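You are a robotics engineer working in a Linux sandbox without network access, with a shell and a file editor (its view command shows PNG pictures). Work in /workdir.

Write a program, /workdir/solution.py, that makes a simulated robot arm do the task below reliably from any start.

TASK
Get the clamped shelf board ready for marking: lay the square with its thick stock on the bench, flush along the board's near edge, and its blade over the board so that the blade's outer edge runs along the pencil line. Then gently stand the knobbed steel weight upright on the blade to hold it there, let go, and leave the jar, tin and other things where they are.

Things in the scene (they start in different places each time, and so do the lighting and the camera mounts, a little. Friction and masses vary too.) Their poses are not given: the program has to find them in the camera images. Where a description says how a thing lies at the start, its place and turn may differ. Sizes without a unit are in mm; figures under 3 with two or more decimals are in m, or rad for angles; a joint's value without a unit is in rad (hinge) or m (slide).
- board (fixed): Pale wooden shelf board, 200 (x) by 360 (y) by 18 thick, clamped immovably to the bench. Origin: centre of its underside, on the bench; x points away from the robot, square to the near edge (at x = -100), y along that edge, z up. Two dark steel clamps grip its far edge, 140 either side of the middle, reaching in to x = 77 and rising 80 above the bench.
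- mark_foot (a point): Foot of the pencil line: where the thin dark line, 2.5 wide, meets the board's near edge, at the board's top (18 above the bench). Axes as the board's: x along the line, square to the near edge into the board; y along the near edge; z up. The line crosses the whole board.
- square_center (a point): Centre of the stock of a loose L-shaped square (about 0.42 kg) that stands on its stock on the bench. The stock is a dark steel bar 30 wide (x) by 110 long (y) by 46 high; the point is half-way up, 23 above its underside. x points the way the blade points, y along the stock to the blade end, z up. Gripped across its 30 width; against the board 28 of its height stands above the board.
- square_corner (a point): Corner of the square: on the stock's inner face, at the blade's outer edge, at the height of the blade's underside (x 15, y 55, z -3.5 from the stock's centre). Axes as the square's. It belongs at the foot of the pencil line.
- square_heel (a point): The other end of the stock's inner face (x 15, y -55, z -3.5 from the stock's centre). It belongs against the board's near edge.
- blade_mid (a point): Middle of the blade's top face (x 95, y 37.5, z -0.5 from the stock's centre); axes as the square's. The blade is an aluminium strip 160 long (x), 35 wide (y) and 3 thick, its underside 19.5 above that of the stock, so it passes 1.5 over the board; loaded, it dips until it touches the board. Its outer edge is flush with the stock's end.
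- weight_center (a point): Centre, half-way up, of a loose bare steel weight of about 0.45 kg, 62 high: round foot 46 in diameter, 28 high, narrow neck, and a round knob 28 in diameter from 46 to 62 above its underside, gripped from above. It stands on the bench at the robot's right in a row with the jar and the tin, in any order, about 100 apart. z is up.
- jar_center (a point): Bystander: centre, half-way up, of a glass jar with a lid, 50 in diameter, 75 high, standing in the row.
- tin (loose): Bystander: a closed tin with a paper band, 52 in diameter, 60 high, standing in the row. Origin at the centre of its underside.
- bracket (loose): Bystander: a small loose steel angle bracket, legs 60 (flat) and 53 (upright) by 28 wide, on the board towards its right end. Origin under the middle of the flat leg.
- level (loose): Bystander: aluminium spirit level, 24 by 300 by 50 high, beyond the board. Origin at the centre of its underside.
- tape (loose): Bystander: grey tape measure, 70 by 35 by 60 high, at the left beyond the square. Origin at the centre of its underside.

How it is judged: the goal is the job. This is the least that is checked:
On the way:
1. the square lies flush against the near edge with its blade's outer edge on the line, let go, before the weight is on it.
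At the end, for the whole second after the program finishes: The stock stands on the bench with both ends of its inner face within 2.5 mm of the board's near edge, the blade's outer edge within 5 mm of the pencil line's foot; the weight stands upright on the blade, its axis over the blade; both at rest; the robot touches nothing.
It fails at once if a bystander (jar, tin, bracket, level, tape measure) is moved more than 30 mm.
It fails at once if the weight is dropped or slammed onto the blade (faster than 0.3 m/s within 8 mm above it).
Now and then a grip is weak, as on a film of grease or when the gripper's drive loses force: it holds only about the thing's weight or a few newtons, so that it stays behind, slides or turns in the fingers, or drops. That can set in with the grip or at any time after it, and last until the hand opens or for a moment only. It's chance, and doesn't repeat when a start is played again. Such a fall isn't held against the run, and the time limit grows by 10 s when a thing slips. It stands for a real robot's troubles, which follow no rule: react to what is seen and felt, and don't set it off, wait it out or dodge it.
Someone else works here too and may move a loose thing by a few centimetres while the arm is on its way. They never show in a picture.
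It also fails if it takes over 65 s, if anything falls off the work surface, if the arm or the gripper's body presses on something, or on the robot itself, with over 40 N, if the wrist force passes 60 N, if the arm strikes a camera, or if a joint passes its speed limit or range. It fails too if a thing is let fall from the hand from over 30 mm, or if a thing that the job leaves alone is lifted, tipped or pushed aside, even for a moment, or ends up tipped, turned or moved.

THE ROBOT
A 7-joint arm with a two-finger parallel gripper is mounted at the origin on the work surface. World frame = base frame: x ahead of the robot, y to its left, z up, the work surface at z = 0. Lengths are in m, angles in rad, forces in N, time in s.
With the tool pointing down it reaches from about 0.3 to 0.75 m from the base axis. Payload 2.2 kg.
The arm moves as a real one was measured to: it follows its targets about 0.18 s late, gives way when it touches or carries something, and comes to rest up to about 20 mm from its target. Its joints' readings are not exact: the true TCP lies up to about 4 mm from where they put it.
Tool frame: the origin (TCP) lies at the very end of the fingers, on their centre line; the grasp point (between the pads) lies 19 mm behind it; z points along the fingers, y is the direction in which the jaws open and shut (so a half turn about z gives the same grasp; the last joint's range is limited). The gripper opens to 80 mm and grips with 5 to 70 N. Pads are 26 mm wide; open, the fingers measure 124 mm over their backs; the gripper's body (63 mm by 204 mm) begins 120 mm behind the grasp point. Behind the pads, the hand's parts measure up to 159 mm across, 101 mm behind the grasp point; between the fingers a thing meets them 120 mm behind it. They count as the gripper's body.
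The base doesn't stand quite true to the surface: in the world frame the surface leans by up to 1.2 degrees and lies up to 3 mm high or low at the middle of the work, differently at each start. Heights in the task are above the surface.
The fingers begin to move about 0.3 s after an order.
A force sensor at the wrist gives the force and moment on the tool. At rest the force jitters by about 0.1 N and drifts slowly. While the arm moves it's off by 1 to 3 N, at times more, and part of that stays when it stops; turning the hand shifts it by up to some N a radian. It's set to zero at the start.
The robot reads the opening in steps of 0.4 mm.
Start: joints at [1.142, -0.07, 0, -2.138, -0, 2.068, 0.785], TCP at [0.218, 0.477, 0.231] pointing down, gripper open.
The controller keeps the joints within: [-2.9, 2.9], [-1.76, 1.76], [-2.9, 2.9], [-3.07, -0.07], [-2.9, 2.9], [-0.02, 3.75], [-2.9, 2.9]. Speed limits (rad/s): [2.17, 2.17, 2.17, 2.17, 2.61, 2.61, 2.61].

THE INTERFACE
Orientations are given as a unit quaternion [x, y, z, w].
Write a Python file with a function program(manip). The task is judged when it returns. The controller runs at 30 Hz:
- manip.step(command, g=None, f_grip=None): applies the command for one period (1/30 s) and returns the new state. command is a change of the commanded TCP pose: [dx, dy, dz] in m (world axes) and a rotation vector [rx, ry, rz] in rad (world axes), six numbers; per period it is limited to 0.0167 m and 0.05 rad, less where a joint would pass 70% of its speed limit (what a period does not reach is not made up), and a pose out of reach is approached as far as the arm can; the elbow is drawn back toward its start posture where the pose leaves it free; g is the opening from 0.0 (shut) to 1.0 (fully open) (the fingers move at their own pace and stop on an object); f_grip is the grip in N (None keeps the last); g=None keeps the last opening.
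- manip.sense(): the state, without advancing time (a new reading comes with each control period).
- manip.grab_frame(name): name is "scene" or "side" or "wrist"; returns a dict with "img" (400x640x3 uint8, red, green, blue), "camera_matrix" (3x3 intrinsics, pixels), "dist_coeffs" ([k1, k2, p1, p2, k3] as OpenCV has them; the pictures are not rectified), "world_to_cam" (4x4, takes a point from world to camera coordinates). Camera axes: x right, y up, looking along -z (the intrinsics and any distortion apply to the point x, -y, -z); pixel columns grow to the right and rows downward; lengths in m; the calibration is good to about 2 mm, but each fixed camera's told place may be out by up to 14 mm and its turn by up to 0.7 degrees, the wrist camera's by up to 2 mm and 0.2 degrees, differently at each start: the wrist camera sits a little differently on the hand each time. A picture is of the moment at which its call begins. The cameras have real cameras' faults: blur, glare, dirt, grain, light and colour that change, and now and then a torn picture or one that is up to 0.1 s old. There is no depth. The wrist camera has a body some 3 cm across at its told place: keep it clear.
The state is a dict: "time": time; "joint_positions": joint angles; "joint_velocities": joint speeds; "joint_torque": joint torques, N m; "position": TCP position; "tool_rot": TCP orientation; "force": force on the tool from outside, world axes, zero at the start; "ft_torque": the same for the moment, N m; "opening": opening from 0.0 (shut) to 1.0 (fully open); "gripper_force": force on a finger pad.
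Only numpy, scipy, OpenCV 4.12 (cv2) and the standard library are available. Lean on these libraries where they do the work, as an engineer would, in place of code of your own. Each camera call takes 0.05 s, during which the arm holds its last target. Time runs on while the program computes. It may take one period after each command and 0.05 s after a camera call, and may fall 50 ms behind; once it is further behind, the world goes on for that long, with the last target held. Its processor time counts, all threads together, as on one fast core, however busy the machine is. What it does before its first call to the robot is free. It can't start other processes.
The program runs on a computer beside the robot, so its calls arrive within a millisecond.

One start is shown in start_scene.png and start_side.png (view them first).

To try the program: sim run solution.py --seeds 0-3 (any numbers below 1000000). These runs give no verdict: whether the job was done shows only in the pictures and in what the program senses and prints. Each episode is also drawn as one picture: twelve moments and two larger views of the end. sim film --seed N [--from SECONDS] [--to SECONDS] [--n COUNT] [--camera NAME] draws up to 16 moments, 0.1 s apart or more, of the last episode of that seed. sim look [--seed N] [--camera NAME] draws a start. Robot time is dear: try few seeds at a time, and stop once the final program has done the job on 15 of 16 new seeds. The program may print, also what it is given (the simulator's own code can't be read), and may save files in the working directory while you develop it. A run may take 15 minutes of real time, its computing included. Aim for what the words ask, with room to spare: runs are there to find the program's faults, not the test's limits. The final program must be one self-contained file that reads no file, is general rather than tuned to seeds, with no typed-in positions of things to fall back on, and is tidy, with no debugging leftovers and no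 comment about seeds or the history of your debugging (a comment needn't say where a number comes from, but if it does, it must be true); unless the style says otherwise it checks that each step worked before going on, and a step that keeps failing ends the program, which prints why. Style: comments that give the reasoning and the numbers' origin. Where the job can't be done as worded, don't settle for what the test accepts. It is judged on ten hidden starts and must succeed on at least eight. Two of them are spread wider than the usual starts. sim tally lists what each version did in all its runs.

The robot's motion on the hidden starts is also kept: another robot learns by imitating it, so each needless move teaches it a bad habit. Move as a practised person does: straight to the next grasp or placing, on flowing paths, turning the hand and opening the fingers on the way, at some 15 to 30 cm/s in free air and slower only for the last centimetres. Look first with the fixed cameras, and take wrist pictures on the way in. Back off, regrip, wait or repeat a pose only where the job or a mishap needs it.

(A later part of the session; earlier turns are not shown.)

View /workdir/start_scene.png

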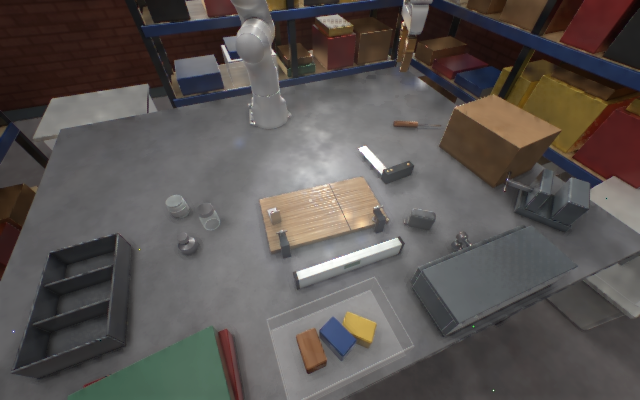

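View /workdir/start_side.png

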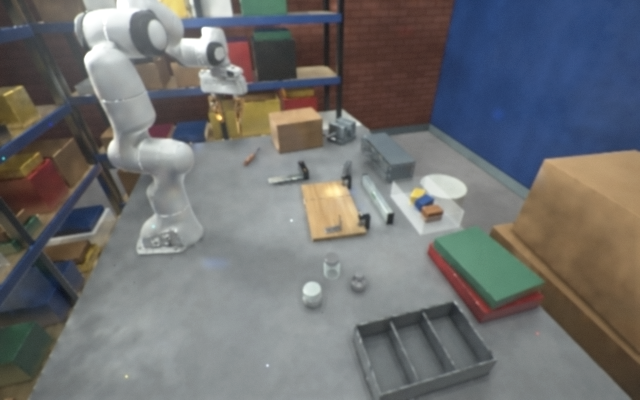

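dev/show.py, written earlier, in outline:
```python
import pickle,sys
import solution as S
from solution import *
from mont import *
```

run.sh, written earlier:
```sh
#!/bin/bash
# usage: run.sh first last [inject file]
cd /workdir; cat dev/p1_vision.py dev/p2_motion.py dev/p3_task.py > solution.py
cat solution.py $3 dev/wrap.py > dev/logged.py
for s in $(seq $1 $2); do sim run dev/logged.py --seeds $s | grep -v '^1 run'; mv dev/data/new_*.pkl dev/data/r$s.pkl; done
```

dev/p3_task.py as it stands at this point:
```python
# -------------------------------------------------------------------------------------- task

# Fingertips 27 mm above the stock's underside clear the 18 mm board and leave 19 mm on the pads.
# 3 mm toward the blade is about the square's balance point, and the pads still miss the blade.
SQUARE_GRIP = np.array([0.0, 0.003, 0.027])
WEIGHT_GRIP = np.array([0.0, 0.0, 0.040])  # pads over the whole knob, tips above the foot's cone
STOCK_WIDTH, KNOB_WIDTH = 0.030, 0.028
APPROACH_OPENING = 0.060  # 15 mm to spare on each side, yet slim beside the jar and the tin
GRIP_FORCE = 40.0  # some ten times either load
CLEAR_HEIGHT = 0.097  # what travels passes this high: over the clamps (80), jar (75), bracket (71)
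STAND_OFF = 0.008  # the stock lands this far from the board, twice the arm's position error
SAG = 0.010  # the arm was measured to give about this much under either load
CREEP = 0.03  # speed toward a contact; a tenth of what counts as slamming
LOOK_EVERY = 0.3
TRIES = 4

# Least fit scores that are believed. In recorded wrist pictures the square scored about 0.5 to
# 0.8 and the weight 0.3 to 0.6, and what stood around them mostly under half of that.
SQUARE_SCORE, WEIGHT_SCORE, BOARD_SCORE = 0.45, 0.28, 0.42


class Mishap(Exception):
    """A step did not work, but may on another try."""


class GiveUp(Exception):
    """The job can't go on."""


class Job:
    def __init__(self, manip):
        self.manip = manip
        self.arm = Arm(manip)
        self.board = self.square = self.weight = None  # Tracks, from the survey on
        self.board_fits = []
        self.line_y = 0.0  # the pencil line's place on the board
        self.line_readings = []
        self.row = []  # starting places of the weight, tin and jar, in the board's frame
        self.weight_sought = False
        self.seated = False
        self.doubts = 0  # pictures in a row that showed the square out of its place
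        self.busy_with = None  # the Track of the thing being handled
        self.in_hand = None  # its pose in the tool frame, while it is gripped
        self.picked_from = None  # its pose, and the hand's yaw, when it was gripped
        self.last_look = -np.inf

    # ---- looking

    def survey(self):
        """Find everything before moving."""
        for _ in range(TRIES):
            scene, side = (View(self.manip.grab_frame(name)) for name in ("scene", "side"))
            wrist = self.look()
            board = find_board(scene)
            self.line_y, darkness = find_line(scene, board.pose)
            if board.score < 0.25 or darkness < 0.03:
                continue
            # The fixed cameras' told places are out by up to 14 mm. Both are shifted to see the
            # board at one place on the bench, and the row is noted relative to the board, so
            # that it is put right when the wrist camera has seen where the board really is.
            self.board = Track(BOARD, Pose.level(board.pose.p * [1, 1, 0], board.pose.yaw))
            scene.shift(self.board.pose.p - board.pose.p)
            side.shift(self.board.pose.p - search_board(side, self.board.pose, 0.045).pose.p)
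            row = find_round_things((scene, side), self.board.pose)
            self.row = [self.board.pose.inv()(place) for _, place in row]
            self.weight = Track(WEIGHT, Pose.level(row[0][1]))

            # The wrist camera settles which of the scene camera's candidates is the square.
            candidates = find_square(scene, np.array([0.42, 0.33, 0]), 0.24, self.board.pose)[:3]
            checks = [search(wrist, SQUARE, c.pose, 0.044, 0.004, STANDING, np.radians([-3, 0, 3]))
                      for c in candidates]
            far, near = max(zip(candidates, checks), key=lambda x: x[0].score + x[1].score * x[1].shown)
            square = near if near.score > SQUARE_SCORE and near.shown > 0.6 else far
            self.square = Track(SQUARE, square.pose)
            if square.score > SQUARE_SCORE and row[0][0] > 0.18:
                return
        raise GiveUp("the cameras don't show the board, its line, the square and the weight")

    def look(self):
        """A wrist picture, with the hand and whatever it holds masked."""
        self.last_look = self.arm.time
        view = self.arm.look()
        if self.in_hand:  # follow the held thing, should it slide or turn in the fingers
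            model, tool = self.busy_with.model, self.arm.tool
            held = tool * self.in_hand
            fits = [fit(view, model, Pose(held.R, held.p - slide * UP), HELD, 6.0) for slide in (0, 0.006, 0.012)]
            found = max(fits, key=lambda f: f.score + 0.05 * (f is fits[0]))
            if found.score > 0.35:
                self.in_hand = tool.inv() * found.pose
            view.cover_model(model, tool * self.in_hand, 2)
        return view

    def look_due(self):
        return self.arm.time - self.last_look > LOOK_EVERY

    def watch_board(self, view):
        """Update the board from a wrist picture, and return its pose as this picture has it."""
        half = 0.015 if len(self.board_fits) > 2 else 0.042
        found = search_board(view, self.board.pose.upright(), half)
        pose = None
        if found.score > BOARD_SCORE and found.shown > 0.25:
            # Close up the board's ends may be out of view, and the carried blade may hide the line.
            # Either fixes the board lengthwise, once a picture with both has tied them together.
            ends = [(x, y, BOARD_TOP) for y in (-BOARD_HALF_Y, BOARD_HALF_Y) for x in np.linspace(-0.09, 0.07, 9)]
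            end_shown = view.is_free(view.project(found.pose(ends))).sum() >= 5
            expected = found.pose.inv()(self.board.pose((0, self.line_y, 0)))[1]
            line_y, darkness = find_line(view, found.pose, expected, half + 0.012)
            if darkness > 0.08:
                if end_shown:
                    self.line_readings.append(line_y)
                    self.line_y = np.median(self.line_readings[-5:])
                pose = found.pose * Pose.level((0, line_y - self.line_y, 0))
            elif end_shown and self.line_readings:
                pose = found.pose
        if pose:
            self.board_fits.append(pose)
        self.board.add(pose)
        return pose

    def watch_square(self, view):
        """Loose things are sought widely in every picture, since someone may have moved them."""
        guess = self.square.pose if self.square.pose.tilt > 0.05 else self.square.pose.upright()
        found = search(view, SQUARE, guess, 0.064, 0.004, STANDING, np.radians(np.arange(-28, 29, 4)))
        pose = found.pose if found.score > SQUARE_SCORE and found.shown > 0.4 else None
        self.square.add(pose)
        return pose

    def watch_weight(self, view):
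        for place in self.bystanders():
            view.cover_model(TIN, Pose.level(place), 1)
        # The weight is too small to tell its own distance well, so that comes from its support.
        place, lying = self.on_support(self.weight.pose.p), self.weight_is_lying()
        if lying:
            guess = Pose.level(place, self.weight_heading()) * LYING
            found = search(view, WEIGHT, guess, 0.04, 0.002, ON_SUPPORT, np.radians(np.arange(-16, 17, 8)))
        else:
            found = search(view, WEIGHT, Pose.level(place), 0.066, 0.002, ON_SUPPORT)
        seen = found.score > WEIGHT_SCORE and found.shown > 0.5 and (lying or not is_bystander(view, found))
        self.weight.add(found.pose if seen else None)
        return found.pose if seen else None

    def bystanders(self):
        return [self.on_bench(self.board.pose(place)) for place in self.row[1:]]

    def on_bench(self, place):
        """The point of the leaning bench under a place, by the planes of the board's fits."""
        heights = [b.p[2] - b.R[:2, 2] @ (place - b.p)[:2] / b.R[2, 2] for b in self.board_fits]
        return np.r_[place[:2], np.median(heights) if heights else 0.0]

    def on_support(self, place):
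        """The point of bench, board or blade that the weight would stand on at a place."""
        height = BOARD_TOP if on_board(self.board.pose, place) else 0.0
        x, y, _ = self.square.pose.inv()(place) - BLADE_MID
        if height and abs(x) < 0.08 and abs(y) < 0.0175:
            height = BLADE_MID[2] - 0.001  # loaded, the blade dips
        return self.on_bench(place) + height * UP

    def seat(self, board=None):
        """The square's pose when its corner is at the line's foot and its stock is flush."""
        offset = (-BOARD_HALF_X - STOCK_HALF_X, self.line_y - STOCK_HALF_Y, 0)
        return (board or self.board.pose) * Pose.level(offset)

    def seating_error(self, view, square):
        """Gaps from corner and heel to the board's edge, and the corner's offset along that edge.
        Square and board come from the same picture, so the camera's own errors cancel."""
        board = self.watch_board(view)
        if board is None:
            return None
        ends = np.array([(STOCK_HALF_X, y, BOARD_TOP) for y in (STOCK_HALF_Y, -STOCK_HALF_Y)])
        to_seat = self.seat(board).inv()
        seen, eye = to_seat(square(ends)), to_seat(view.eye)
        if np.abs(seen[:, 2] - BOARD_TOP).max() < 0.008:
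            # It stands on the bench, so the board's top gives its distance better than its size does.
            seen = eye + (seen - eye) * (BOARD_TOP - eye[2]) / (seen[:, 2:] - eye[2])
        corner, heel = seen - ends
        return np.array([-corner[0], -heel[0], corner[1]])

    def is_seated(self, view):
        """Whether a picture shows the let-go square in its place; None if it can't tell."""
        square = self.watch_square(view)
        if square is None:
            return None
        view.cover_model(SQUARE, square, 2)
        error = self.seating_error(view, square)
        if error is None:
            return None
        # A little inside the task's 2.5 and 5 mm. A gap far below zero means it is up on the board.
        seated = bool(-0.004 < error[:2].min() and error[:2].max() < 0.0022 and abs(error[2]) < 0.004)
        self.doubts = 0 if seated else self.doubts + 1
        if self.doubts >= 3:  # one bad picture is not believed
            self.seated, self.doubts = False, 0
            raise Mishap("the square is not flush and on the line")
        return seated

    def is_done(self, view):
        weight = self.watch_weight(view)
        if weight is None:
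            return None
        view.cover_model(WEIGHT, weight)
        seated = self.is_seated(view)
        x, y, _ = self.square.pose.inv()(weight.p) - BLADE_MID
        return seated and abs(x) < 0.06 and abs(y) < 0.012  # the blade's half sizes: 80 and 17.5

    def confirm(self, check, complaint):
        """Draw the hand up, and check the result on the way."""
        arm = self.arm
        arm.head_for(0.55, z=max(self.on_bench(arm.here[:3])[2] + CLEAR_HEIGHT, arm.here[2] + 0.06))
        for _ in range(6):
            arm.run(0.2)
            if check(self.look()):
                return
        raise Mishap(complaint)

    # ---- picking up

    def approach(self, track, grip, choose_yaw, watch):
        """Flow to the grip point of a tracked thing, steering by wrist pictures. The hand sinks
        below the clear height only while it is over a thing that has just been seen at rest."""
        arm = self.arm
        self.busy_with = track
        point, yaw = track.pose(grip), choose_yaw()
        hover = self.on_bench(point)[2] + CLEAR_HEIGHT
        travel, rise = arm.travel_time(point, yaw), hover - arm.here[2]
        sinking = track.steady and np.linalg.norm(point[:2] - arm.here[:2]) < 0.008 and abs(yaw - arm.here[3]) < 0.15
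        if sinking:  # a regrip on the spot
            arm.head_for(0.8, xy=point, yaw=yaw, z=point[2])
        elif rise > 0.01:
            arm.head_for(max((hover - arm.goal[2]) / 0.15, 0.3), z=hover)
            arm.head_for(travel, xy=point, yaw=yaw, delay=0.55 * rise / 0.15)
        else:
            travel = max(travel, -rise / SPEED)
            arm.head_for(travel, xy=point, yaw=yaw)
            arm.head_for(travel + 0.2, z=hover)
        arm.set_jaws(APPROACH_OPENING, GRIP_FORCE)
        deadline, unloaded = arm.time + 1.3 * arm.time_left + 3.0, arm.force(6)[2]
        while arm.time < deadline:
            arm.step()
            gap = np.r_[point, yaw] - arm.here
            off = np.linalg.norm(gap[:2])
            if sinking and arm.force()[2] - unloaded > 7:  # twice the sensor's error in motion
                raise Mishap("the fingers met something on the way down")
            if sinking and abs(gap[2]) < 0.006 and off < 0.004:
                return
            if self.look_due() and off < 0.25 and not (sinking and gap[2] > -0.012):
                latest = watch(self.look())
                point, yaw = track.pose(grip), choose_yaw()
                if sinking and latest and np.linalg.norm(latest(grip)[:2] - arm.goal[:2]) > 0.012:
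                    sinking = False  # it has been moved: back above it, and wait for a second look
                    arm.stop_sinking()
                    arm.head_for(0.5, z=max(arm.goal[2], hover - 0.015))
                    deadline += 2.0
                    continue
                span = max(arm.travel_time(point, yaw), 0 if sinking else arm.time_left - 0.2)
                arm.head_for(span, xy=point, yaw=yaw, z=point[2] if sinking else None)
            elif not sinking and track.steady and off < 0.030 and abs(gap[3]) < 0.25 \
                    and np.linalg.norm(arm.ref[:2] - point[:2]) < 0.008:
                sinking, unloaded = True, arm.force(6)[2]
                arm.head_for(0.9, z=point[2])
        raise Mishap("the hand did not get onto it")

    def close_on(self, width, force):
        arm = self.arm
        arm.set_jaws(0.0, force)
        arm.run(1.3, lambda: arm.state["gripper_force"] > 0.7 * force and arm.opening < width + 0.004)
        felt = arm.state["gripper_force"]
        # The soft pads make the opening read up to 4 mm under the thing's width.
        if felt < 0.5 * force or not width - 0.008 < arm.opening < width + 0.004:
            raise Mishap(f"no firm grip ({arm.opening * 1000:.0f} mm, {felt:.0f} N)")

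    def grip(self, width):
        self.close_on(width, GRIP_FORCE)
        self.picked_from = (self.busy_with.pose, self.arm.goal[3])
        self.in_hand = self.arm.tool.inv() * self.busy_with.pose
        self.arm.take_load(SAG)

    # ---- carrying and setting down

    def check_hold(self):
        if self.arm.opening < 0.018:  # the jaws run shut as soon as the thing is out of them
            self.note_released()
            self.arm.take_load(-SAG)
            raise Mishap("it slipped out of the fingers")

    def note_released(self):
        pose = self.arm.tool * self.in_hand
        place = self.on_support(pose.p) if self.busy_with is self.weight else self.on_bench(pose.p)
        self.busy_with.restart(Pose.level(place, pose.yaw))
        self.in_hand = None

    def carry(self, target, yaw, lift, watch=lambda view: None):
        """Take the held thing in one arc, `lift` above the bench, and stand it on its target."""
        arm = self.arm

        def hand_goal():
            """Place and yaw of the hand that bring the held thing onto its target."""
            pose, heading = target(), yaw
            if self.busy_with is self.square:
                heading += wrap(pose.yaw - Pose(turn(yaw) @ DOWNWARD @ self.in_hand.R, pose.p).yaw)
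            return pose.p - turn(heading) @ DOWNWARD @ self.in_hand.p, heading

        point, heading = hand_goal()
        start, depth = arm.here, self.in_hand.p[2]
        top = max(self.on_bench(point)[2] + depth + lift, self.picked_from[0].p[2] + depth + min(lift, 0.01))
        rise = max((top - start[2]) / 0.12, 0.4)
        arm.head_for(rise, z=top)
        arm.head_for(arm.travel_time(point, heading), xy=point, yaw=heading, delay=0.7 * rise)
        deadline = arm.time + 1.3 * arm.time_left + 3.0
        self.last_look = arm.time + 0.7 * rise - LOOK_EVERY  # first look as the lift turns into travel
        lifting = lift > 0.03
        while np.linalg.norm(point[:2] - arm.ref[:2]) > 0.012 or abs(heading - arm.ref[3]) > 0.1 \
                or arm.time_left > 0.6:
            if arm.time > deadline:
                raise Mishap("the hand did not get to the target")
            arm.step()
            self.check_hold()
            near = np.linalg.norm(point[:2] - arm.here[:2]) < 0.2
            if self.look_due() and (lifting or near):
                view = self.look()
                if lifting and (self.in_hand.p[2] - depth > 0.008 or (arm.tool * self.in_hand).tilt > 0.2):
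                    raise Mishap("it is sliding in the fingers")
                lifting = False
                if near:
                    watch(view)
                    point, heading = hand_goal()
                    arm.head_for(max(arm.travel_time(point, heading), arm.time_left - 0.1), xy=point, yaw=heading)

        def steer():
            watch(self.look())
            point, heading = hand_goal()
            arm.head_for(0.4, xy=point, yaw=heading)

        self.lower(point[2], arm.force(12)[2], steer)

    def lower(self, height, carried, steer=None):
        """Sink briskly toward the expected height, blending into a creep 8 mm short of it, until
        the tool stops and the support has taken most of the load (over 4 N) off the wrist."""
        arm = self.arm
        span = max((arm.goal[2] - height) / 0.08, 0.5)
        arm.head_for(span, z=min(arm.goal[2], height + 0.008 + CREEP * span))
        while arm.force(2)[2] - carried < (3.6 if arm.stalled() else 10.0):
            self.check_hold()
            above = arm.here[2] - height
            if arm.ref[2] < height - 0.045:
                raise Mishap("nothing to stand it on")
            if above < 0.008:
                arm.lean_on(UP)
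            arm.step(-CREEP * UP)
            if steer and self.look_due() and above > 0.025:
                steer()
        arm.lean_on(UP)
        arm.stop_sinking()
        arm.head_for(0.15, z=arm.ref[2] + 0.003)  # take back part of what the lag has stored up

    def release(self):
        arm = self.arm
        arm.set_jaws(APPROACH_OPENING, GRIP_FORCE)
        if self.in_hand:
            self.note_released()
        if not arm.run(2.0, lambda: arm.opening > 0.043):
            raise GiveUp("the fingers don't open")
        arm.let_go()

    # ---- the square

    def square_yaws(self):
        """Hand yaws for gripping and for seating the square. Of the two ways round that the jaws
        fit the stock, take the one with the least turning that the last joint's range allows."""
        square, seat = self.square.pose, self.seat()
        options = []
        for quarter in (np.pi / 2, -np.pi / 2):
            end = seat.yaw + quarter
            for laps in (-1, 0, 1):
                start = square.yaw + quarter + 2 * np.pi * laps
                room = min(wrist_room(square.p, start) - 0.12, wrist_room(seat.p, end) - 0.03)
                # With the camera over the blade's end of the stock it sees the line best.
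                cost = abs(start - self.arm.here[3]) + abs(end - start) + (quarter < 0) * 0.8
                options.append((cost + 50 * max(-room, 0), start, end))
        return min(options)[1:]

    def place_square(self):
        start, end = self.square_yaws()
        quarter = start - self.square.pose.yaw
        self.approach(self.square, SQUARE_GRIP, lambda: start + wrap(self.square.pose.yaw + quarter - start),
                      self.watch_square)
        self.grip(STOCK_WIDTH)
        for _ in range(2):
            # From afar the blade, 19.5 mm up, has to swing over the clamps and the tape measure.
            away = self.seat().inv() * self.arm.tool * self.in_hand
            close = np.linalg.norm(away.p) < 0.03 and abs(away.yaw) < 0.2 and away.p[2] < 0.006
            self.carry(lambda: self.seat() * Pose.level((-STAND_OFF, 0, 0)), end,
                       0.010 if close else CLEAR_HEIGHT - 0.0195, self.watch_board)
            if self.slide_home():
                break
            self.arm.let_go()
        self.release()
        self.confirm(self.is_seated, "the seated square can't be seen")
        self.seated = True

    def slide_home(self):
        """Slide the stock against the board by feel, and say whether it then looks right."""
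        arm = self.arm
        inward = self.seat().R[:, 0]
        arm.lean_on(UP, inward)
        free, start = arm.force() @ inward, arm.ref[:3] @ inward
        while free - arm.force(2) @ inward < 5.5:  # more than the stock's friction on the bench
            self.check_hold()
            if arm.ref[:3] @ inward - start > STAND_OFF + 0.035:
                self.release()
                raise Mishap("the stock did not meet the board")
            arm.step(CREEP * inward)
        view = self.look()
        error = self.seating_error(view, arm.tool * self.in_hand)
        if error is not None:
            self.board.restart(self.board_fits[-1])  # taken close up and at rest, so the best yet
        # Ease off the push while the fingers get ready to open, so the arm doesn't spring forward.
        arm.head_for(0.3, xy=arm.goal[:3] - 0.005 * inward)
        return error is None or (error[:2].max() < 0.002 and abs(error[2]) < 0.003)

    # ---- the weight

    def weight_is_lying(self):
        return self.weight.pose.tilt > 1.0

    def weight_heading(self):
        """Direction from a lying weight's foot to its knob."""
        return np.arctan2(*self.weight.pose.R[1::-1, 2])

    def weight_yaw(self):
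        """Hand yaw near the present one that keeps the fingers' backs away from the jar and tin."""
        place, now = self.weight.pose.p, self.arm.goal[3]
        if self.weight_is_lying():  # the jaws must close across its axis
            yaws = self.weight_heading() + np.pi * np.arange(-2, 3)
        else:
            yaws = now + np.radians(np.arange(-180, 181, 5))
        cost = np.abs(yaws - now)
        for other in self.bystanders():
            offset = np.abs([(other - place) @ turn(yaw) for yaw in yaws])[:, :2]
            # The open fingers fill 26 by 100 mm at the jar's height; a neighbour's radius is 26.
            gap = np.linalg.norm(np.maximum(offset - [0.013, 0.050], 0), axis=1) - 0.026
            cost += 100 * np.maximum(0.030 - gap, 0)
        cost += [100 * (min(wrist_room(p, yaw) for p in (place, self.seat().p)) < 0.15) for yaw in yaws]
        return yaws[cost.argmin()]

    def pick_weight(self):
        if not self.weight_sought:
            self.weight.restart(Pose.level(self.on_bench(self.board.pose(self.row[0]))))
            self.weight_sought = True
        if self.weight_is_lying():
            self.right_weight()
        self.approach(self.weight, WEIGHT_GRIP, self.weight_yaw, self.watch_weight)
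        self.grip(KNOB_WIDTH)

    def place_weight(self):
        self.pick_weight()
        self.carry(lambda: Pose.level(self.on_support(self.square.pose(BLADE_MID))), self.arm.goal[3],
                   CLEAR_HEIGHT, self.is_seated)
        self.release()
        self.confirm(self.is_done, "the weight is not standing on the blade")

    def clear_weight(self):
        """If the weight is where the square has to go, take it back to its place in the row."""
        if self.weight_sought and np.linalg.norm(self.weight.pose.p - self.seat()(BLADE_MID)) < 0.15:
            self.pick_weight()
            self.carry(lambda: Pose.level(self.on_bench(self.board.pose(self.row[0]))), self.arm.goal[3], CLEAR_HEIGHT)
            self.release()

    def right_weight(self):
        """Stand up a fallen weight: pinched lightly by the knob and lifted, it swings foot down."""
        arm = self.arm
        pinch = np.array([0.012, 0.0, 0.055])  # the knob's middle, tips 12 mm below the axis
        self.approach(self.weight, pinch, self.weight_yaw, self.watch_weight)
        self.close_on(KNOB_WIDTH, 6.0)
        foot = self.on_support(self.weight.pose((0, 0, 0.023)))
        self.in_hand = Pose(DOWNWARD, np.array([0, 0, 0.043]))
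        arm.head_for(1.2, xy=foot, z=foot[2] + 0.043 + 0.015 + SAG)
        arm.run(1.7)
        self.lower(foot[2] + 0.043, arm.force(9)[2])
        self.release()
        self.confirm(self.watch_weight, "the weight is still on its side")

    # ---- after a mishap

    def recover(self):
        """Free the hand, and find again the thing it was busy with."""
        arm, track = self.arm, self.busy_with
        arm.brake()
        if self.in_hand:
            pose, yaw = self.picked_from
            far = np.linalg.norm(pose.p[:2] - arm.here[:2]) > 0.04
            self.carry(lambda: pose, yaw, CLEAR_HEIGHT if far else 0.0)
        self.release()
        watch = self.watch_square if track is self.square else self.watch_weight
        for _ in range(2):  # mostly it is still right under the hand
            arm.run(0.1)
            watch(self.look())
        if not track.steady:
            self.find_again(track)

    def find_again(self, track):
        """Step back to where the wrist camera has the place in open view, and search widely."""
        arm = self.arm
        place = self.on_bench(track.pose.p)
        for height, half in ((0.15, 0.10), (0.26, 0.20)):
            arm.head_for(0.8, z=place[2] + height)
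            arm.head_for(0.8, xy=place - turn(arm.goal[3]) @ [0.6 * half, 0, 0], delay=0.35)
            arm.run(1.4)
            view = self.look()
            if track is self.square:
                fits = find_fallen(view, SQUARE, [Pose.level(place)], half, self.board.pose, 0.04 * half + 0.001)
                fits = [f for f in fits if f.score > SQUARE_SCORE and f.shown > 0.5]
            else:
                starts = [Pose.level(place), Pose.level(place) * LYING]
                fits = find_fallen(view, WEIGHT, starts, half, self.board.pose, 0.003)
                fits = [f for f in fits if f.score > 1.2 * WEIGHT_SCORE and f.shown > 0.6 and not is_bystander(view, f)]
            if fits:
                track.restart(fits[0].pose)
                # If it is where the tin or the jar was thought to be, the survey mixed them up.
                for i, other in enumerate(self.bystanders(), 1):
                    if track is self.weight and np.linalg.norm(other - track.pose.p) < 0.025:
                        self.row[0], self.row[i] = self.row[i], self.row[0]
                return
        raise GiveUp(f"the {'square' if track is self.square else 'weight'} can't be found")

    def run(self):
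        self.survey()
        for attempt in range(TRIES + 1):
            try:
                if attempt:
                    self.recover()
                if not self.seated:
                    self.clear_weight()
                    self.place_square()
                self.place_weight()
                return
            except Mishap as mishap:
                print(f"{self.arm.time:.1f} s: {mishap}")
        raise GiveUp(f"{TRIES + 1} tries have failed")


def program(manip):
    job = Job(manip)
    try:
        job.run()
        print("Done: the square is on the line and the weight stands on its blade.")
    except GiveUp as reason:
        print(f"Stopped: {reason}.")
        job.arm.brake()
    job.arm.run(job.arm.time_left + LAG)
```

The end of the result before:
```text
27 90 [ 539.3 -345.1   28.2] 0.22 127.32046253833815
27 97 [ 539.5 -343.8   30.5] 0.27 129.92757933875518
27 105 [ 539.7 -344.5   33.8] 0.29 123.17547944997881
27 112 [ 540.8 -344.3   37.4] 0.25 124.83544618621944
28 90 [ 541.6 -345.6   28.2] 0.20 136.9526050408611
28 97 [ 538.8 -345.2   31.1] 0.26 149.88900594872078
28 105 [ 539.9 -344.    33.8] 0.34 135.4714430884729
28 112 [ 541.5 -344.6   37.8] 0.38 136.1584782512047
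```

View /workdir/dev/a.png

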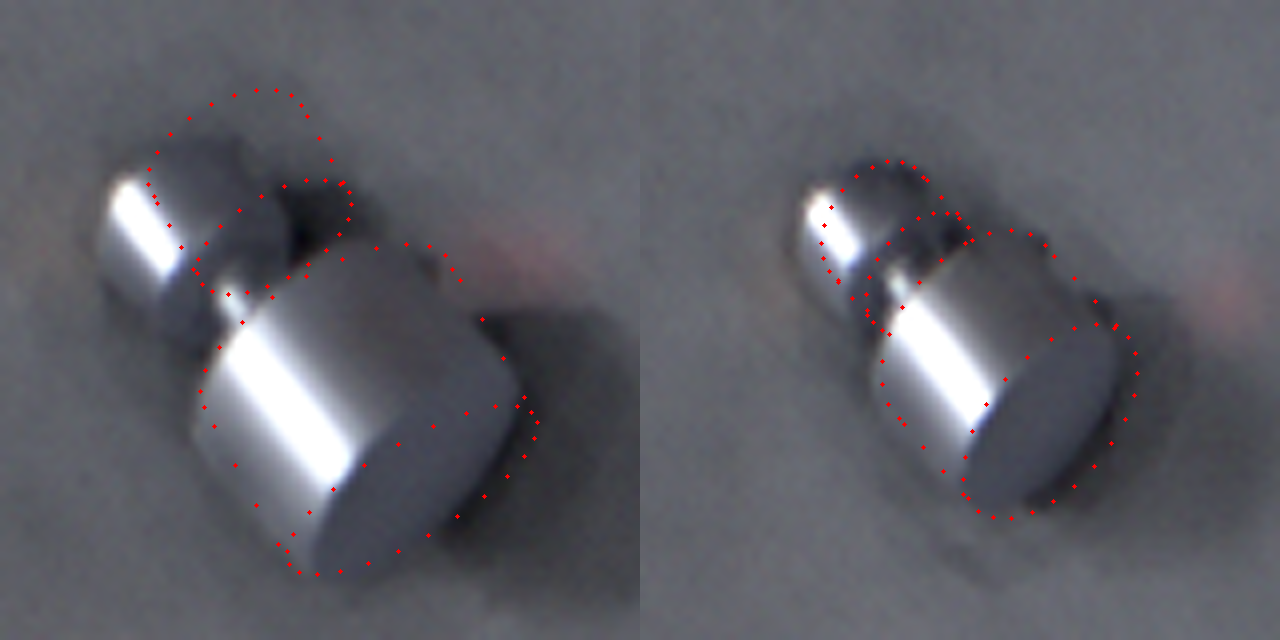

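```bash
cd /workdir/dev; python3 - <<'E'
s=open('p3_task.py').read()
s=s.replace('''                starts = [Pose.level(place), Pose.level(place) * LYING]
''','''                view.cover_model(SQUARE[:1], self.square.pose)
                starts = [Pose.level(place), Pose.level(place) * LYING]
''')
open('p3_task.py','w').write(s)
E
./run.sh 22 37 | grep -v -e drawn -e printed | sed -E 's/peaks \(.*limit\)//; s/(approach|grip|carry|slide_home)@[0-9.]+ //g; s/@[0-9.]+//g'
```

```text
seed 22: ran (20.58 s, 0.42 s of it while the program computed)
  : {'wrist_N': 12.11, 'joint_speed': 0.67}
    Done: the square is on the line and the weight stands on its blade.
    [-0.3 -0.7 0.2] release [-0.1 -0.4 0.2] [0.1 0.2 1.1] [0.4 0.5 0.8] [0.1 0.2 0.4] [0.2 -0.4 0.2] [0.1 -0.4 0.2] [0.6 -0.1 0.2] release [1.5 -0.2 -0.3]
seed 23: ran (20.77 s, 0.64 s of it while the program computed)
  : {'wrist_N': 12.15, 'joint_speed': 0.42}; upsets: ['square was moved 27 mm at 1.2 s']
    Done: the square is on the line and the weight stands on its blade.
    [-0.6 -0.2 -0.3] release [0.5 0.9 -0.4] [-2.3 -1.0 -0.7] [-0.2 0.6 -1.2] [0.8 2.2 0.0] [0.6 1.0 -1.1] [0.4 0.5 -0.9] [0.4 0.1 -0.8] release [0.3 -0.5 -1.0]
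seed 24: ran (21.1 s, 0.58 s of it while the program computed)
  : {'wrist_N': 10.74, 'joint_speed': 0.67}; upsets: ['square was moved 35 mm at 1.5 s']
    Done: the square is on the line and the weight stands on its blade.
    [-1.5 -1.8 -0.3] release [-0.4 0.0 -0.2] [-2.1 -2.2 -1.6] [-1.4 -1.6 -2.6] [-1.6 -1.4 -1.1] [-2.0 -1.9 -0.8] [-2.1 -2.1 -0.7] [-1.6 -1.4 -0.6] release [-1.1 -1.7 -0.7]
seed 25: ran (21.53 s, 0.77 s of it while the program computed)
  : {'wrist_N': 9.16, 'joint_speed': 0.68}
    Done: the square is on the line and the weight stands on its blade.
    [-0.4 -0.9 -1.4] release [-0.3 -0.5 -1.2] [-0.3 -0.1 0.9] [-0.4 -0.1 -0.8] [-0.1 0.1 -0.9] [-0.2 0.3 -1.1] [-1.0 -1.2 -0.9] [-0.6 -0.7 -0.9] release [-0.5 -0.8 -1.3]
seed 26: ran (21.51 s, 0.59 s of it while the program computed)
  : {'wrist_N': 12.06, 'joint_speed': 0.48}
    Done: the square is on the line and the weight stands on its blade.
    [-0.5 -0.6 -0.4] release [-0.5 -0.4 -0.0] [-1.1 -0.4 0.9] [-0.5 0.1 0.4] [-0.4 0.4 0.5] [0.1 -0.0 -0.2] [-0.2 -0.5 -0.4] [-0.3 -0.6 -0.3] release [0.2 -2.4 -0.5]
seed 27: ran (25.84 s, 0.66 s of it while the program computed)
  : {'wrist_N': 9.94, 'joint_speed': 0.61}; upsets: ['square was moved 32 mm at 1.5 s']
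    15.4 s: it slipped out of the fingers
    Done: the square is on the line and the weight stands on its blade.
    [-0.4 -0.6 -1.7] release [0.5 0.4 -1.2] recover release [0.2 0.2 -2.9] [-0.2 -0.3 -2.4] [-0.1 0.4 -1.0] [-0.5 0.1 -1.1] [-1.0 -0.5 -0.8] [0.4 -0.0 -1.4] release [-0.2 -0.6 -1.0]
seed 28: ran (21.06 s, 0.62 s of it while the program computed)
  : {'wrist_N': 10.62, 'joint_speed': 0.65}
    Done: the square is on the line and the weight stands on its blade.
    [-0.7 -0.8 -1.7] release [0.5 0.5 -1.3] [1.0 0.9 -3.3] [0.1 0.2 -2.4] [-38.5 -38.0 -1.3] [-0.2 0.1 -1.4] [-0.2 -0.1 -1.4] [-0.4 -0.5 -1.6] release [0.4 -0.4 -1.9]
seed 29: ran (20.51 s, 0.56 s of it while the program computed)
  : {'wrist_N': 11.09, 'joint_speed': 0.46}
    Done: the square is on the line and the weight stands on its blade.
    [-0.9 -1.1 -1.0] release [0.8 3.6 3.2] [0.2 0.2 -1.0] [0.2 0.6 -1.8] [1.5 1.4 -1.4] [1.5 1.4 -1.2] [1.6 0.6 -1.3] [2.1 1.2 -1.0] [1.8 0.9 -0.9] release [1.4 -0.3 -1.2]
seed 30: ran (26.74 s, 0.89 s of it while the program computed)
  : {'wrist_N': 16.81, 'joint_speed': 0.51}
    Done: the square is on the line and the weight stands on its blade.
    [-0.3 0.3 -4.7] [-0.4 0.2 -1.4] release [-0.2 0.2 -1.5] [1.6 1.7 -1.7] [2.7 4.5 0.2] [0.2 0.3 -2.6] [0.5 0.7 -2.1] [0.5 0.5 -2.4] release [-0.7 -0.1 -1.7]
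seed 31: ran (21.27 s, 0.51 s of it while the program computed)
  : {'wrist_N': 10.47, 'joint_speed': 0.25}; upsets: ['square was moved 18 mm at 1.2 s']
    Done: the square is on the line and the weight stands on its blade.
    [-0.1 0.2 -0.2] release [-0.2 -0.2 0.0] [1.6 1.0 -1.5] [-0.4 -0.8 0.5] [0.6 0.0 -1.1] [0.4 -0.1 -0.5] [0.7 0.3 -0.4] [0.8 0.6 -0.4] release [1.0 0.6 -1.1]
seed 32: ran (21.14 s, 0.64 s of it while the program computed)
  : {'wrist_N': 11.31, 'joint_speed': 0.55}
    Done: the square is on the line and the weight stands on its blade.
    [-0.8 -0.7 -0.1] release [-0.3 -0.1 -0.1] [0.3 0.4 -1.0] [1.0 1.2 -0.5] [0.6 1.2 -0.1] [0.5 0.1 -0.3] [0.5 -0.1 -0.4] [0.3 -0.2 -0.4] release [0.7 0.3 0.2]
seed 33: ran (21.32 s, 0.48 s of it while the program computed)
  : {'wrist_N': 10.85, 'joint_speed': 0.55}; upsets: ['square was moved 18 mm at 1.2 s']
    Done: the square is on the line and the weight stands on its blade.
    [-0.5 -0.6 -0.6] release [0.2 -0.2 -0.5] [-0.7 0.1 2.0] [-0.0 0.9 1.1] [0.3 1.0 0.7] [0.6 -0.7 -1.2] [0.5 -1.1 -1.4] [0.4 -1.2 -1.2] release [0.3 -1.5 -0.8]
seed 34: ran (22.33 s, 0.52 s of it while the program computed)
  : {'wrist_N': 11.54, 'joint_speed': 0.63}
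    Done: the square is on the line and the weight stands on its blade.
    [-0.5 -1.0 -1.6] release [0.1 -0.3 -1.4] None [-0.3 0.0 -1.3] [0.1 0.5 -0.9] [-0.8 -0.6 -1.1] [-0.8 -0.9 -1.0] [-1.1 -1.3 -1.0] release [0.4 -1.0 -1.7]
seed 35: ran (42.03 s, 1.52 s of it while the program computed)
  : {'wrist_N': 9.74, 'joint_speed': 0.38}; upsets: ['square was moved 22 mm at 2.3 s']
    15.9 s: it slipped out of the fingers
    21.2 s: the square is not flush and on the line
    Done: the square is on the line and the weight stands on its blade.
    [-1.7 -0.6 -0.1] release [-0.1 0.4 -3.0] recover release [-0.9 -0.4 -3.8] [-0.3 -0.5 -4.6] [-0.2 -0.2 -4.4] [-0.1 -0.1 -4.3] recover release [0.0 0.4 -1.7] release [0.0 0.4 -1.4] [-1.0 -0.4 -2.7] [-0.4 -0.1 -2.2] [-0.7 -0.3 -2.5] [-0.5 -0.2 -2.5] release [-0.3 -0.2 -2.6]
seed 36: ran (20.32 s, 0.34 s of it while the program computed)
  : {'wrist_N': 10.73, 'joint_speed': 0.41}
    Done: the square is on the line and the weight stands on its blade.
    [-0.8 -0.6 0.1] release [-0.6 -0.7 -0.2] [-1.8 -0.6 1.3] [0.3 0.2 0.7] [-0.4 -0.0 0.1] [-0.8 -1.4 -0.6] [-0.6 -1.4 -0.7] [-0.7 -1.3 -0.4] release [-0.4 -1.2 -0.5]
seed 37: ran (20.32 s, 0.82 s of it while the program computed)
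  : {'wrist_N': 10.35, 'joint_speed': 0.7}
    Done: the square is on the line and the weight stands on its blade.
    [-0.5 -0.4 -0.6] release [-0.6 -0.6 -0.6] [-0.1 -0.1 -2.5] [0.1 0.8 -1.1] [0.4 0.4 -1.1] [1.4 0.8 -1.2] [1.0 0.0 -0.8] [0.9 -0.1 -0.8] release [1.2 -0.2 -0.8]
```

```bash
cd /workdir/dev; python3 -c "
from show import *
for s in (27,35,30): print([(round(t,1),n) for t,n in load(s)['ev']])"; python3 show.py 27 steps 14.0 15.6 3; echo; python3 show.py 35 steps 14.5 16 3;echo; python3 show.py 35 steps 8.8 11.4 3; python3 show.py 35 foot | head -12;python3 show.py 30 foot | head -14;  python3 show.py 30 fits | grep -E "SQUARE h|BOARD s" | sed -n 18,44p
```

```text
[(0.1, 'approach'), (3.7, 'grip'), (4.4, 'carry'), (9.3, 'slide_home'), (10.2, '[-0.4 -0.6 -1.7]'), (10.2, 'release'), (10.9, '[0.5 0.4 -1.2]'), (10.9, 'approach'), (14.2, 'grip'), (14.9, 'carry'), (15.4, 'recover'), (15.4, 'release'), (16.5, 'approach'), (17.6, 'grip'), (18.3, 'carry'), (20.3, '[0.2 0.2 -2.9]'), (20.6, '[-0.2 -0.3 -2.4]'), (20.9, '[-0.1 0.4 -1.0]'), (21.2, '[-0.5 0.1 -1.1]'), (21.5, '[-1.0 -0.5 -0.8]'), (21.9, '[0.4 -0.0 -1.4]'), (22.8, 'release'), (23.5, '[-0.2 -0.6 -1.0]')]
[(0.1, 'approach'), (4.4, 'grip'), (5.1, 'carry'), (10.6, 'slide_home'), (11.5, '[-1.7 -0.6 -0.1]'), (11.5, 'release'), (12.2, '[-0.1 0.4 -3.0]'), (12.2, 'approach'), (14.7, 'grip'), (15.4, 'carry'), (15.9, 'recover'), (15.9, 'release'), (16.9, 'approach'), (18.0, 'grip'), (18.7, 'carry'), (20.3, '[-0.9 -0.4 -3.8]'), (20.6, '[-0.3 -0.5 -4.6]'), (20.9, '[-0.2 -0.2 -4.4]'), (21.2, '[-0.1 -0.1 -4.3]'), (21.2, 'recover'), (21.2, 'carry'), (24.9, 'release'), (25.7, 'approach'), (28.2, 'grip'), (28.9, 'carry'), (30.0, 'slide_home'), (30.9, '[0.0 0.4 -1.7]'), (30.9, 'release'), (31.7, '[0.0 0.4 -1.4]'), (31.7, 'approach'), (34.1, 'grip'), (34.9, 'carry'), (36.8, '[-1.0 -0.4 -2.7]'), (37.1, '[-0.4 -0.1 -2.2]'), (37.4, '[-0.7 -0.3 -2.5]'), (37.7, '[-0.5 -0.2 -2.5]'), (38.8, 'release'), (39.5, '[-0.3 -0.2 -2.6]')]
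[(0.1, 'approach'), (3.3, 'grip'), (4.0, 'carry'), (10.4, 'slide_home'), (11.0, '[-0.3 0.3 -4.7]'), (11.0, 'carry'), (12.0, 'slide_home'), (12.7, '[-0.4 0.2 -1.4]'), (12.7, 'release'), (13.5, '[-0.2 0.2 -1.5]'), (13.5, 'approach'), (17.6, 'grip'), (18.3, 'carry'), (21.1, '[1.6 1.7 -1.7]'), (21.4, '[2.7 4.5 0.2]'), (21.8, '[0.2 0.3 -2.6]'), (22.1, '[0.5 0.7 -2.1]'), (22.4, '[0.5 0.5 -2.4]'), (23.5, 'release'), (24.2, '[-0.7 -0.1 -1.7]')]
14.02 [ 429.2 -274.3   52.7] e [ 2.8 -1.4 14.5] [-0.   0.3  0.1] trim [ 3.1 -1.5 -0.2] F [ 0.9  0.5 -0.5] o 60.2 0
14.17 [ 427.6 -274.3   41.2] e [ 1.3 -1.5  6.4] [0.  0.2 0. ] trim [ 2.9 -0.9 -0.1] F [ 0.2  1.2 -0. ] o 60.2 0
14.27 [ 426.6 -273.9   36.2] e [ 0.4 -1.2  1.8] [0.  0.3 0. ] trim [ 3.4 -0.7 -0.4] F [ 0.   1.2 -0.3] o 60.2 0
14.37 [ 426.6 -273.4   34.1] e [ 0.4 -0.8 -0.1] [0.  0.3 0.1] trim [ 3.4 -0.6 -0. ] F [0.1 0.9 0.1] o 60.2 0
14.47 [ 427.3 -273.1   33.8] e [ 1.1 -0.5 -0.1] [0.1 0.2 0.1] trim [ 2.9 -0.6  0.3] F [ 0.1  1.5 -0. ] o 60.2 0
14.57 [ 427.8 -273.1   33.8] e [ 1.6 -0.4 -0.1] [0.1 0.1 0.1] trim [ 2.2 -0.5  0.3] F [0.6 1.3 0.1] o 56.6 0
14.67 [ 427.8 -273.1   33.6] e [ 1.6 -0.5 -0.3] [0.1 0.  0. ] trim [ 1.6 -0.3  0.3] F [0.4 1.2 0.5] o 47.5 0
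14.77 [ 427.5 -273.1   33.3] e [ 1.3 -0.5 -0.6] [ 0.2 -0.  -0. ] trim [ 1.3 -0.1  0.5] F [0.5 1.6 0.5] o 37.6 0
14.87 [ 427.  -272.8   32.8] e [ 0.9 -0.2 -1.1] [ 0.2 -0.  -0. ] trim [ 1.  -0.1  1. ] F [-0.9  1.7  0.9] o 27.8 0
14.97 [ 427.1 -272.8   32.6] e [ 0.9 -0.2 -1.7] [ 0.3 -0.1 -0.1] trim [ 0.9 -0.1 11.5] F [-0.7  1.7  2.1] o 23.9 40
15.07 [ 427.3 -272.8   33. ] e [ 1.1 -0.2 -7.4] [ 0.3 -0.1 -0.1] trim [ 0.6 -0.1 11.8] F [-0.2  1.6 -2.8] o 22.5 30
15.17 [ 428.5 -273.3   35.2] e [  2.3  -0.7 -16.8] [ 0.1 -0.3  0.1] trim [-0.2  0.1 11.3] F [-1.3  1.6 -1.6] o 23.9 15
15.27 [ 430.3 -274.4   41.2] e [  4.1  -1.8 -26.3] [-0.2 -0.6  0.5] trim [-2.1  1.  11.3] F [ 0.2  1.2 -1.7] o 23.9 15
15.37 [ 430.  -274.    51.5] e [  3.8  -1.4 -33.4] [-0.1 -0.7  0.8] trim [-3.5  1.6 11.3] F [ 1.5  0.7 -0.9] o 22.2 15
15.47 [ 428.9 -272.9   67.1] e [  2.7  -0.2 -35.3] [ 0.  -0.5  0.7] trim [-4.1  1.4  1.4] F [ 1.3  0.8 -0.9] o 6.3 0
15.57 [ 428.3 -272.3   86. ] e [  2.1   0.3 -30.3] [ 0.1 -0.6  0.5] trim [-4.3  0.9  1.4] F [ 0.5  1.6 -0.1] o 0.7 0

14.55 [ 484.3 -380.2   41.2] e [-0.  -0.7  8.8] [ 0.2  0.4 -0. ] trim [3.4 2.  0.1] F [-2.1  2.9 -1.1] o 60.2 0
14.65 [ 484.4 -378.6   34.7] e [0.2 0.9 4.5] [0.2 0.4 0.1] trim [ 3.2  1.  -0. ] F [-0.9  3.8 -0.3] o 60.2 0
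14.75 [ 484.8 -377.9   31.1] e [0.5 1.5 0.9] [0.3 0.4 0.1] trim [2.9 0.1 0.2] F [-1.5  3.9 -0.2] o 60.2 0
14.85 [ 485.  -378.5   29.8] e [ 0.8  1.  -0.4] [0.2 0.2 0.1] trim [ 2.6 -0.2  0.3] F [-1.6  3.1 -0.5] o 60.2 0
14.95 [ 485.1 -379.6   29.9] e [ 0.8 -0.1 -0.3] [ 0.2  0.1 -0. ] trim [2.3 0.1 0.5] F [-1.3  3.6 -0. ] o 60.2 0
15.05 [ 485.  -380.2   30. ] e [ 0.8 -0.8 -0.3] [ 0.2  0.  -0.1] trim [2.  0.7 0.5] F [-1.5  3.2 -0.1] o 53.8 0
15.15 [ 485.3 -380.1   29.9] e [ 1.  -0.7 -0.4] [ 0.3 -0.1 -0.1] trim [1.7 1.  0.6] F [-1.5  3.4 -0.2] o 44.3 0
15.25 [ 485.7 -379.5   29.7] e [ 1.4 -0.1 -0.6] [ 0.3 -0.1 -0.1] trim [1.2 0.9 0.8] F [-1.4  3.5 -0.2] o 34.5 0
15.35 [ 486.  -378.9   29.3] e [ 1.8  0.6 -0.9] [ 0.3 -0.2 -0. ] trim [0.5 0.5 1.2] F [-2.   3.5  1.1] o 24.6 11
15.45 [ 486.  -379.    29.3] e [ 1.7  0.5 -2.7] [ 0.3 -0.2 -0.1] trim [-0.   0.3 11.5] F [-2.2  3.7  1.7] o 21.5 40
15.55 [ 486.2 -379.1   30. ] e [  2.    0.3 -10.4] [ 0.3 -0.2 -0.1] trim [-0.6  0.2 11.4] F [-1.7  4.  -1.7] o 23.6 17
15.65 [ 487.3 -380.4   33.3] e [  3.   -1.  -20.5] [ 0.1 -0.4 -0. ] trim [-1.6  0.6 11.3] F [-2.6  4.4 -2.1] o 23.9 14
15.75 [ 488.8 -382.4   41.1] e [  4.6  -2.9 -29.4] [-0.3 -0.8  0.1] trim [-3.6  2.1 11.3] F [-1.8  3.2 -1.9] o 23.9 14
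15.85 [ 488.5 -382.1   53.6] e [  4.2  -2.6 -34.7] [-0.3 -0.8  0.3] trim [-5.1  3.3 11.3] F [-1.2  3.7 -0.5] o 21.5 14
15.95 [ 486.6 -380.3   71.1] e [  2.4  -0.9 -33.9] [-0.1 -0.6  0.5] trim [-5.4  3.1  1.3] F [ 0.7  2.4 -0. ] o 4.6 0

8.82 [ 511.  -191.2  104.9] e [-1.3  6.3  6.1] [ 0.1 -0.3  4.4] trim [ 9.4 -3.8  6.6] F [-2.4  2.8 -3.5] o 27.1 40
8.92 [ 510.5 -197.1  103.2] e [-0.8  3.6 10.8] [ 0.1 -0.2  3.8] trim [ 9.6 -2.7  5.7] F [-1.5  2.9 -4.2] o 27.1 40
9.07 [ 508.8 -202.3   96.1] e [-2.  -0.8 11.5] [0.2 0.  1.8] trim [10.7 -1.3  5.2] F [-2.   2.1 -2.9] o 27.1 40
9.17 [ 508.9 -203.3   89.5] e [-1.5 -2.1 13.7] [0.1 0.2 1.1] trim [11.2 -1.   5.9] F [-2.3  2.9 -2.6] o 27.1 40
9.27 [ 510.5 -202.8   82.8] e [ 0.3 -1.9 16.2] [0.1 0.1 0.5] trim [10.9 -0.8  6.1] F [-1.1  3.1 -3.1] o 27.1 40
9.42 [ 513.2 -201.4   71.4] e [ 3.2 -0.7 13.8] [0.  0.  0.1] trim [ 9.  -1.1  6.1] F [-2.1  3.7 -3.2] o 27.1 40
9.52 [ 513.4 -201.3   64. ] e [ 3.3 -0.6 14.6] [-0.   0.1 -0.1] trim [ 7.7 -1.   5.9] F [-1.1  3.5 -3.4] o 27.1 40
9.62 [ 512.9 -201.7   56.7] e [ 2.7 -1.  14.1] [-0.   0.1 -0.3] trim [ 6.7 -0.5  6. ] F [-2.   2.9 -4. ] o 27.1 40
9.77 [ 511.1 -202.    45.9] e [ 0.7 -1.2  8.3] [-0.1  0.1 -0.6] trim [6.9 0.1 5.9] F [-2.2  3.9 -4.3] o 27.1 40
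9.87 [ 510.4 -201.8   40.8] e [-0.  -1.1  6.3] [-0.1  0.2 -0.6] trim [7.4 0.4 5.9] F [-2.2  3.6 -4. ] o 27.1 40
9.97 [ 510.9 -201.1   37.1] e [ 0.4 -0.5  5.6] [-0.   0.1 -0.5] trim [7.3 0.4 5.9] F [-1.7  3.4 -3.7] o 27.1 40
10.07 [ 511.7 -200.4   34.2] e [1.1 0.2 5.6] [ 0.   0.1 -0.4] trim [6.7 0.1 5.9] F [-1.2  4.1 -3.5] o 27.1 40
10.17 [ 512.  -200.1   31.6] e [1.4 0.5 6. ] [ 0.1 -0.  -0.4] trim [ 6.1 -0.3  5.9] F [-1.4  3.1 -3.3] o 27.1 40
10.27 [ 511.7 -200.1   28.9] e [1.2 0.5 6.3] [ 0.1 -0.1 -0.4] trim [ 5.8 -0.4  5.9] F [-1.5  3.3 -3.5] o 27.1 40
10.37 [ 511.2 -200.3   26. ] e [0.7 0.2 6.5] [ 0.2 -0.1 -0.5] trim [ 5.7 -0.5  5.9] F [-1.3  3.1 -3.5] o 27.1 40
10.47 [ 510.8 -200.4   23.1] e [0.3 0.1 6.5] [ 0.2 -0.1 -0.6] trim [ 5.8 -0.4  5.9] F [-1.6  3.3 -3.7] o 27.1 40
10.57 [ 511.3 -200.4   21. ] e [0.8 0.2 7.4] [ 0.2 -0.3 -0.6] trim [ 5.8 -0.5  5.9] F [-2.8  3.7  1. ] o 27.1 40
10.67 [ 512.1 -200.4   21. ] e [ 0.6 -0.   9.1] [ 0.3 -0.4 -0.6] trim [ 5.1 -0.5  5.9] F [-2.3  3.8  1.7] o 27.1 40
10.77 [ 512.6 -200.5   20.9] e [-1.9 -0.5  6.5] [ 0.4 -0.5 -0.7] trim [ 5.1 -0.4  5.9] F [-2.7  3.7  3.2] o 27.1 40
10.87 [ 513.1 -200.4   20.9] e [-4.4 -0.8  6.3] [ 0.4 -0.6 -0.7] trim [ 5.1 -0.3  5.9] F [-2.9  2.8  3.3] o 27.1 40
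10.97 [ 513.9 -199.7   21.1] e [-6.6 -0.6  6.4] [ 0.5 -0.7 -0.7] trim [ 5.2 -0.4  5.9] F [-1.9  2.6  0.4] o 27.1 40
11.07 [ 515.1 -198.1   21.1] e [-8.3  0.5  6.4] [ 0.6 -0.8 -0.5] trim [ 5.3 -1.2  5.9] F [-2.5  3.2  0.1] o 27.1 40
11.17 [ 517.4 -196.8   21.2] e [-9.   1.4  6.4] [ 0.7 -0.9 -0.4] trim [ 5.5 -2.5  5.9] F [-2.1  3.6 -0.3] o 27.1 40
11.27 [ 519.  -196.6   20.9] e [-10.4   1.2   6.1] [ 0.7 -1.  -0.3] trim [ 5.7 -3.5  5.9] F [-7.4  4.7  5.2] o 27.1 40
11.37 [ 519.  -196.6   20.9] e [-13.3   0.7   6.1] [ 0.8 -1.  -0.3] trim [ 5.8 -4.2  5.9] F [-7.7  4.8  3.9] o 27.1 40
7.4 [ 527.8 -141.4   15.8] -20.2 1 [546.3 -11.5 103.7]
7.7 [ 526.5 -140.8   15.2] -20.2 2 [535.1 -65.5 104.1]
8.0 [ 525.4 -140.6   15. ] -20.2 3 [ 526.9 -111.6  103.8]
8.3 [ 524.4 -140.2   15.1] -20.2 4 [ 517.6 -149.7  104.2]
8.7 [ 524.  -139.6   13.7] -20.2 5 [ 510.7 -178.5  104.9]
9.0 [ 523.6 -139.3   12.2] -19.8 6 [ 509.5 -200.   100.7]
9.3 [ 524.2 -139.5   10.4] -19.8 6 [ 511.2 -202.4   80.4]
9.6 [ 524.9 -139.4   10.2] -19.8 6 [ 512.9 -201.7   56.7]
11.5 [ 524.8 -137.4   11.6] -19.3 7 [ 519.1 -196.6   20.9]
12.2 [ 524.2 -138.1   10.8] -19.1 8 [ 529.8 -200.6   21.9]
20.3 [ 523.1 -141.3   14. ] -19.1 9 [ 562.3 -237.2  130.9]
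20.6 [ 524.8 -141.1   14.5] -19.1 10 [ 587.4 -171.   132. ]
5.9 [426.1 166.1  14.5] 92.8 0 [493.9 304.2 104.8]
6.2 [424.8 166.8  15.4] 94.2 1 [482.  281.2 102.3]
6.5 [423.5 167.8  13.5] 94.0 2 [470.8 257.6 103.4]
6.8 [424.2 166.8  12.7] 93.7 3 [458.1 232.5 103.2]
7.2 [423.8 167.3  13. ] 93.3 4 [447.2 204.8 103. ]
7.5 [423.1 167.8  12.9] 93.4 5 [434.9 178.7 103.3]
7.8 [422.6 167.8  13.2] 93.4 6 [423.6 154.7 103.2]
8.1 [421.5 166.7  15.4] 93.4 6 [413.8 134.9 103.3]
8.4 [421.4 167.5  13.2] 93.4 6 [406.2 119.2 103.3]
8.7 [420.1 166.7  13.6] 93.4 6 [401.  110.1  99.1]
9.1 None 93.4 6 [397.4 110.1  83.3]
9.4 [420.7 168.7  12.1] 93.4 6 [399.8 109.3  58. ]
11.0 [420.9 169.5  11.6] 93.4 6 [409.1 112.4  18.8]
12.7 [421.  169.8  10.7] 93.4 6 [409.  115.4  18.7]
14 6.84 [458.1 232.5 103.2] SQUARE h [  0.8  -0.1 -26.9] [ 2.3 -0.  90. ] 0.70 0.65
14 6.84 [458.1 232.5 103.2] SQUARE h [  0.8  -0.1 -27. ] [ 2.3 -0.1 90. ] 0.69 0.65
14 6.84 [458.1 232.5 103.2] SQUARE h [  1.1   0.5 -29.3] [ 2.  -0.9 90.2] 0.60 0.65
14 6.84 [458.1 232.5 103.2] BOARD s [528.6  78.7  -2.8] [-0.7 -0.8  2.6] 0.66 0.84
15 7.16 [447.2 204.8 103. ] SQUARE h [ -1.7  -0.2 -29.3] [ 4.3  0.2 89.9] 0.72 0.65
15 7.16 [447.2 204.8 103. ] SQUARE h [ -1.8  -0.2 -29.6] [ 4.4  0.1 89.9] 0.72 0.65
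15 7.16 [447.2 204.8 103. ] SQUARE h [ -2.7  -2.2 -36.3] [ 4.9  1.7 90.5] 0.36 0.63
15 7.16 [447.2 204.8 103. ] BOARD s [527.8  78.6  -3.1] [-0.6 -0.6  2.4] 0.75 0.70
16 7.47 [434.9 178.7 103.3] SQUARE h [ -1.6  -0.  -28.9] [ 4.8  0.1 89.3] 0.50 0.65
16 7.47 [434.9 178.7 103.3] SQUARE h [ -1.8  -0.7 -29.3] [ 5.1  0.9 89.7] 0.48 0.63
16 7.47 [434.9 178.7 103.3] SQUARE h [ -2.2  -0.9 -37.1] [ 5.2  2.  91.1] 0.44 0.59
16 7.47 [434.9 178.7 103.3] BOARD s [527.1  78.4  -3.3] [-0.5 -0.6  2.4] 0.75 0.59
17 7.79 [423.6 154.7 103.2] SQUARE h [ -1.5   0.1 -29.1] [ 4.9  0.2 89.2] 0.54 0.65
17 7.79 [423.6 154.7 103.2] SQUARE h [ -1.6   0.1 -29.3] [ 5.   0.1 89.2] 0.53 0.65
17 7.79 [423.6 154.7 103.2] SQUARE h [ -2.3  -2.9 -35.4] [ 5.4  2.1 90.7] 0.47 0.59
17 7.79 [423.6 154.7 103.2] BOARD s [526.6  78.2  -3. ] [-0.6 -0.5  2.4] 0.77 0.51
18 8.11 [413.8 134.9 103.3] SQUARE h [ -1.9   0.1 -29.6] [ 4.9 -0.1 89.5] 0.56 0.65
18 8.11 [413.8 134.9 103.3] SQUARE h [ -2.2   0.1 -30.1] [ 5.3 -0.1 89.4] 0.53 0.65
18 8.11 [413.8 134.9 103.3] SQUARE h [ -2.8  -2.3 -36.9] [ 5.3  1.5 90.6] 0.46 0.62
18 8.11 [413.8 134.9 103.3] BOARD s [525.8  77.3  -1.5] [-0.5 -0.1  2.7] 0.78 0.41
19 8.43 [406.2 119.2 103.3] SQUARE h [ -0.2  -0.2 -27.9] [ 3.6  0.1 89.8] 0.58 0.65
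19 8.43 [406.2 119.2 103.3] SQUARE h [  0.5  -0.2 -27.3] [ 2.8  0.  89.9] 0.64 0.65
19 8.43 [406.2 119.2 103.3] SQUARE h [  1.1  -3.  -32.8] [ 1.7  2.1 91.8] 0.45 0.59
19 8.43 [406.2 119.2 103.3] BOARD s [526.   71.5  -2.6] [-0.7 -0.6  2.6] 0.82 0.37
20 8.74 [401.  110.1  99.1] SQUARE h [  1.3  -0.5 -26.3] [ 1.8  0.2 90.1] 0.80 0.64
20 8.74 [401.  110.1  99.1] SQUARE h [  1.2  -0.4 -26.5] [ 1.9  0.1 90.1] 0.78 0.65
20 8.74 [401.  110.1  99.1] SQUARE h [  0.9  -0.6 -36.4] [ 1.4  2.  89.5] 0.39 0.64
```

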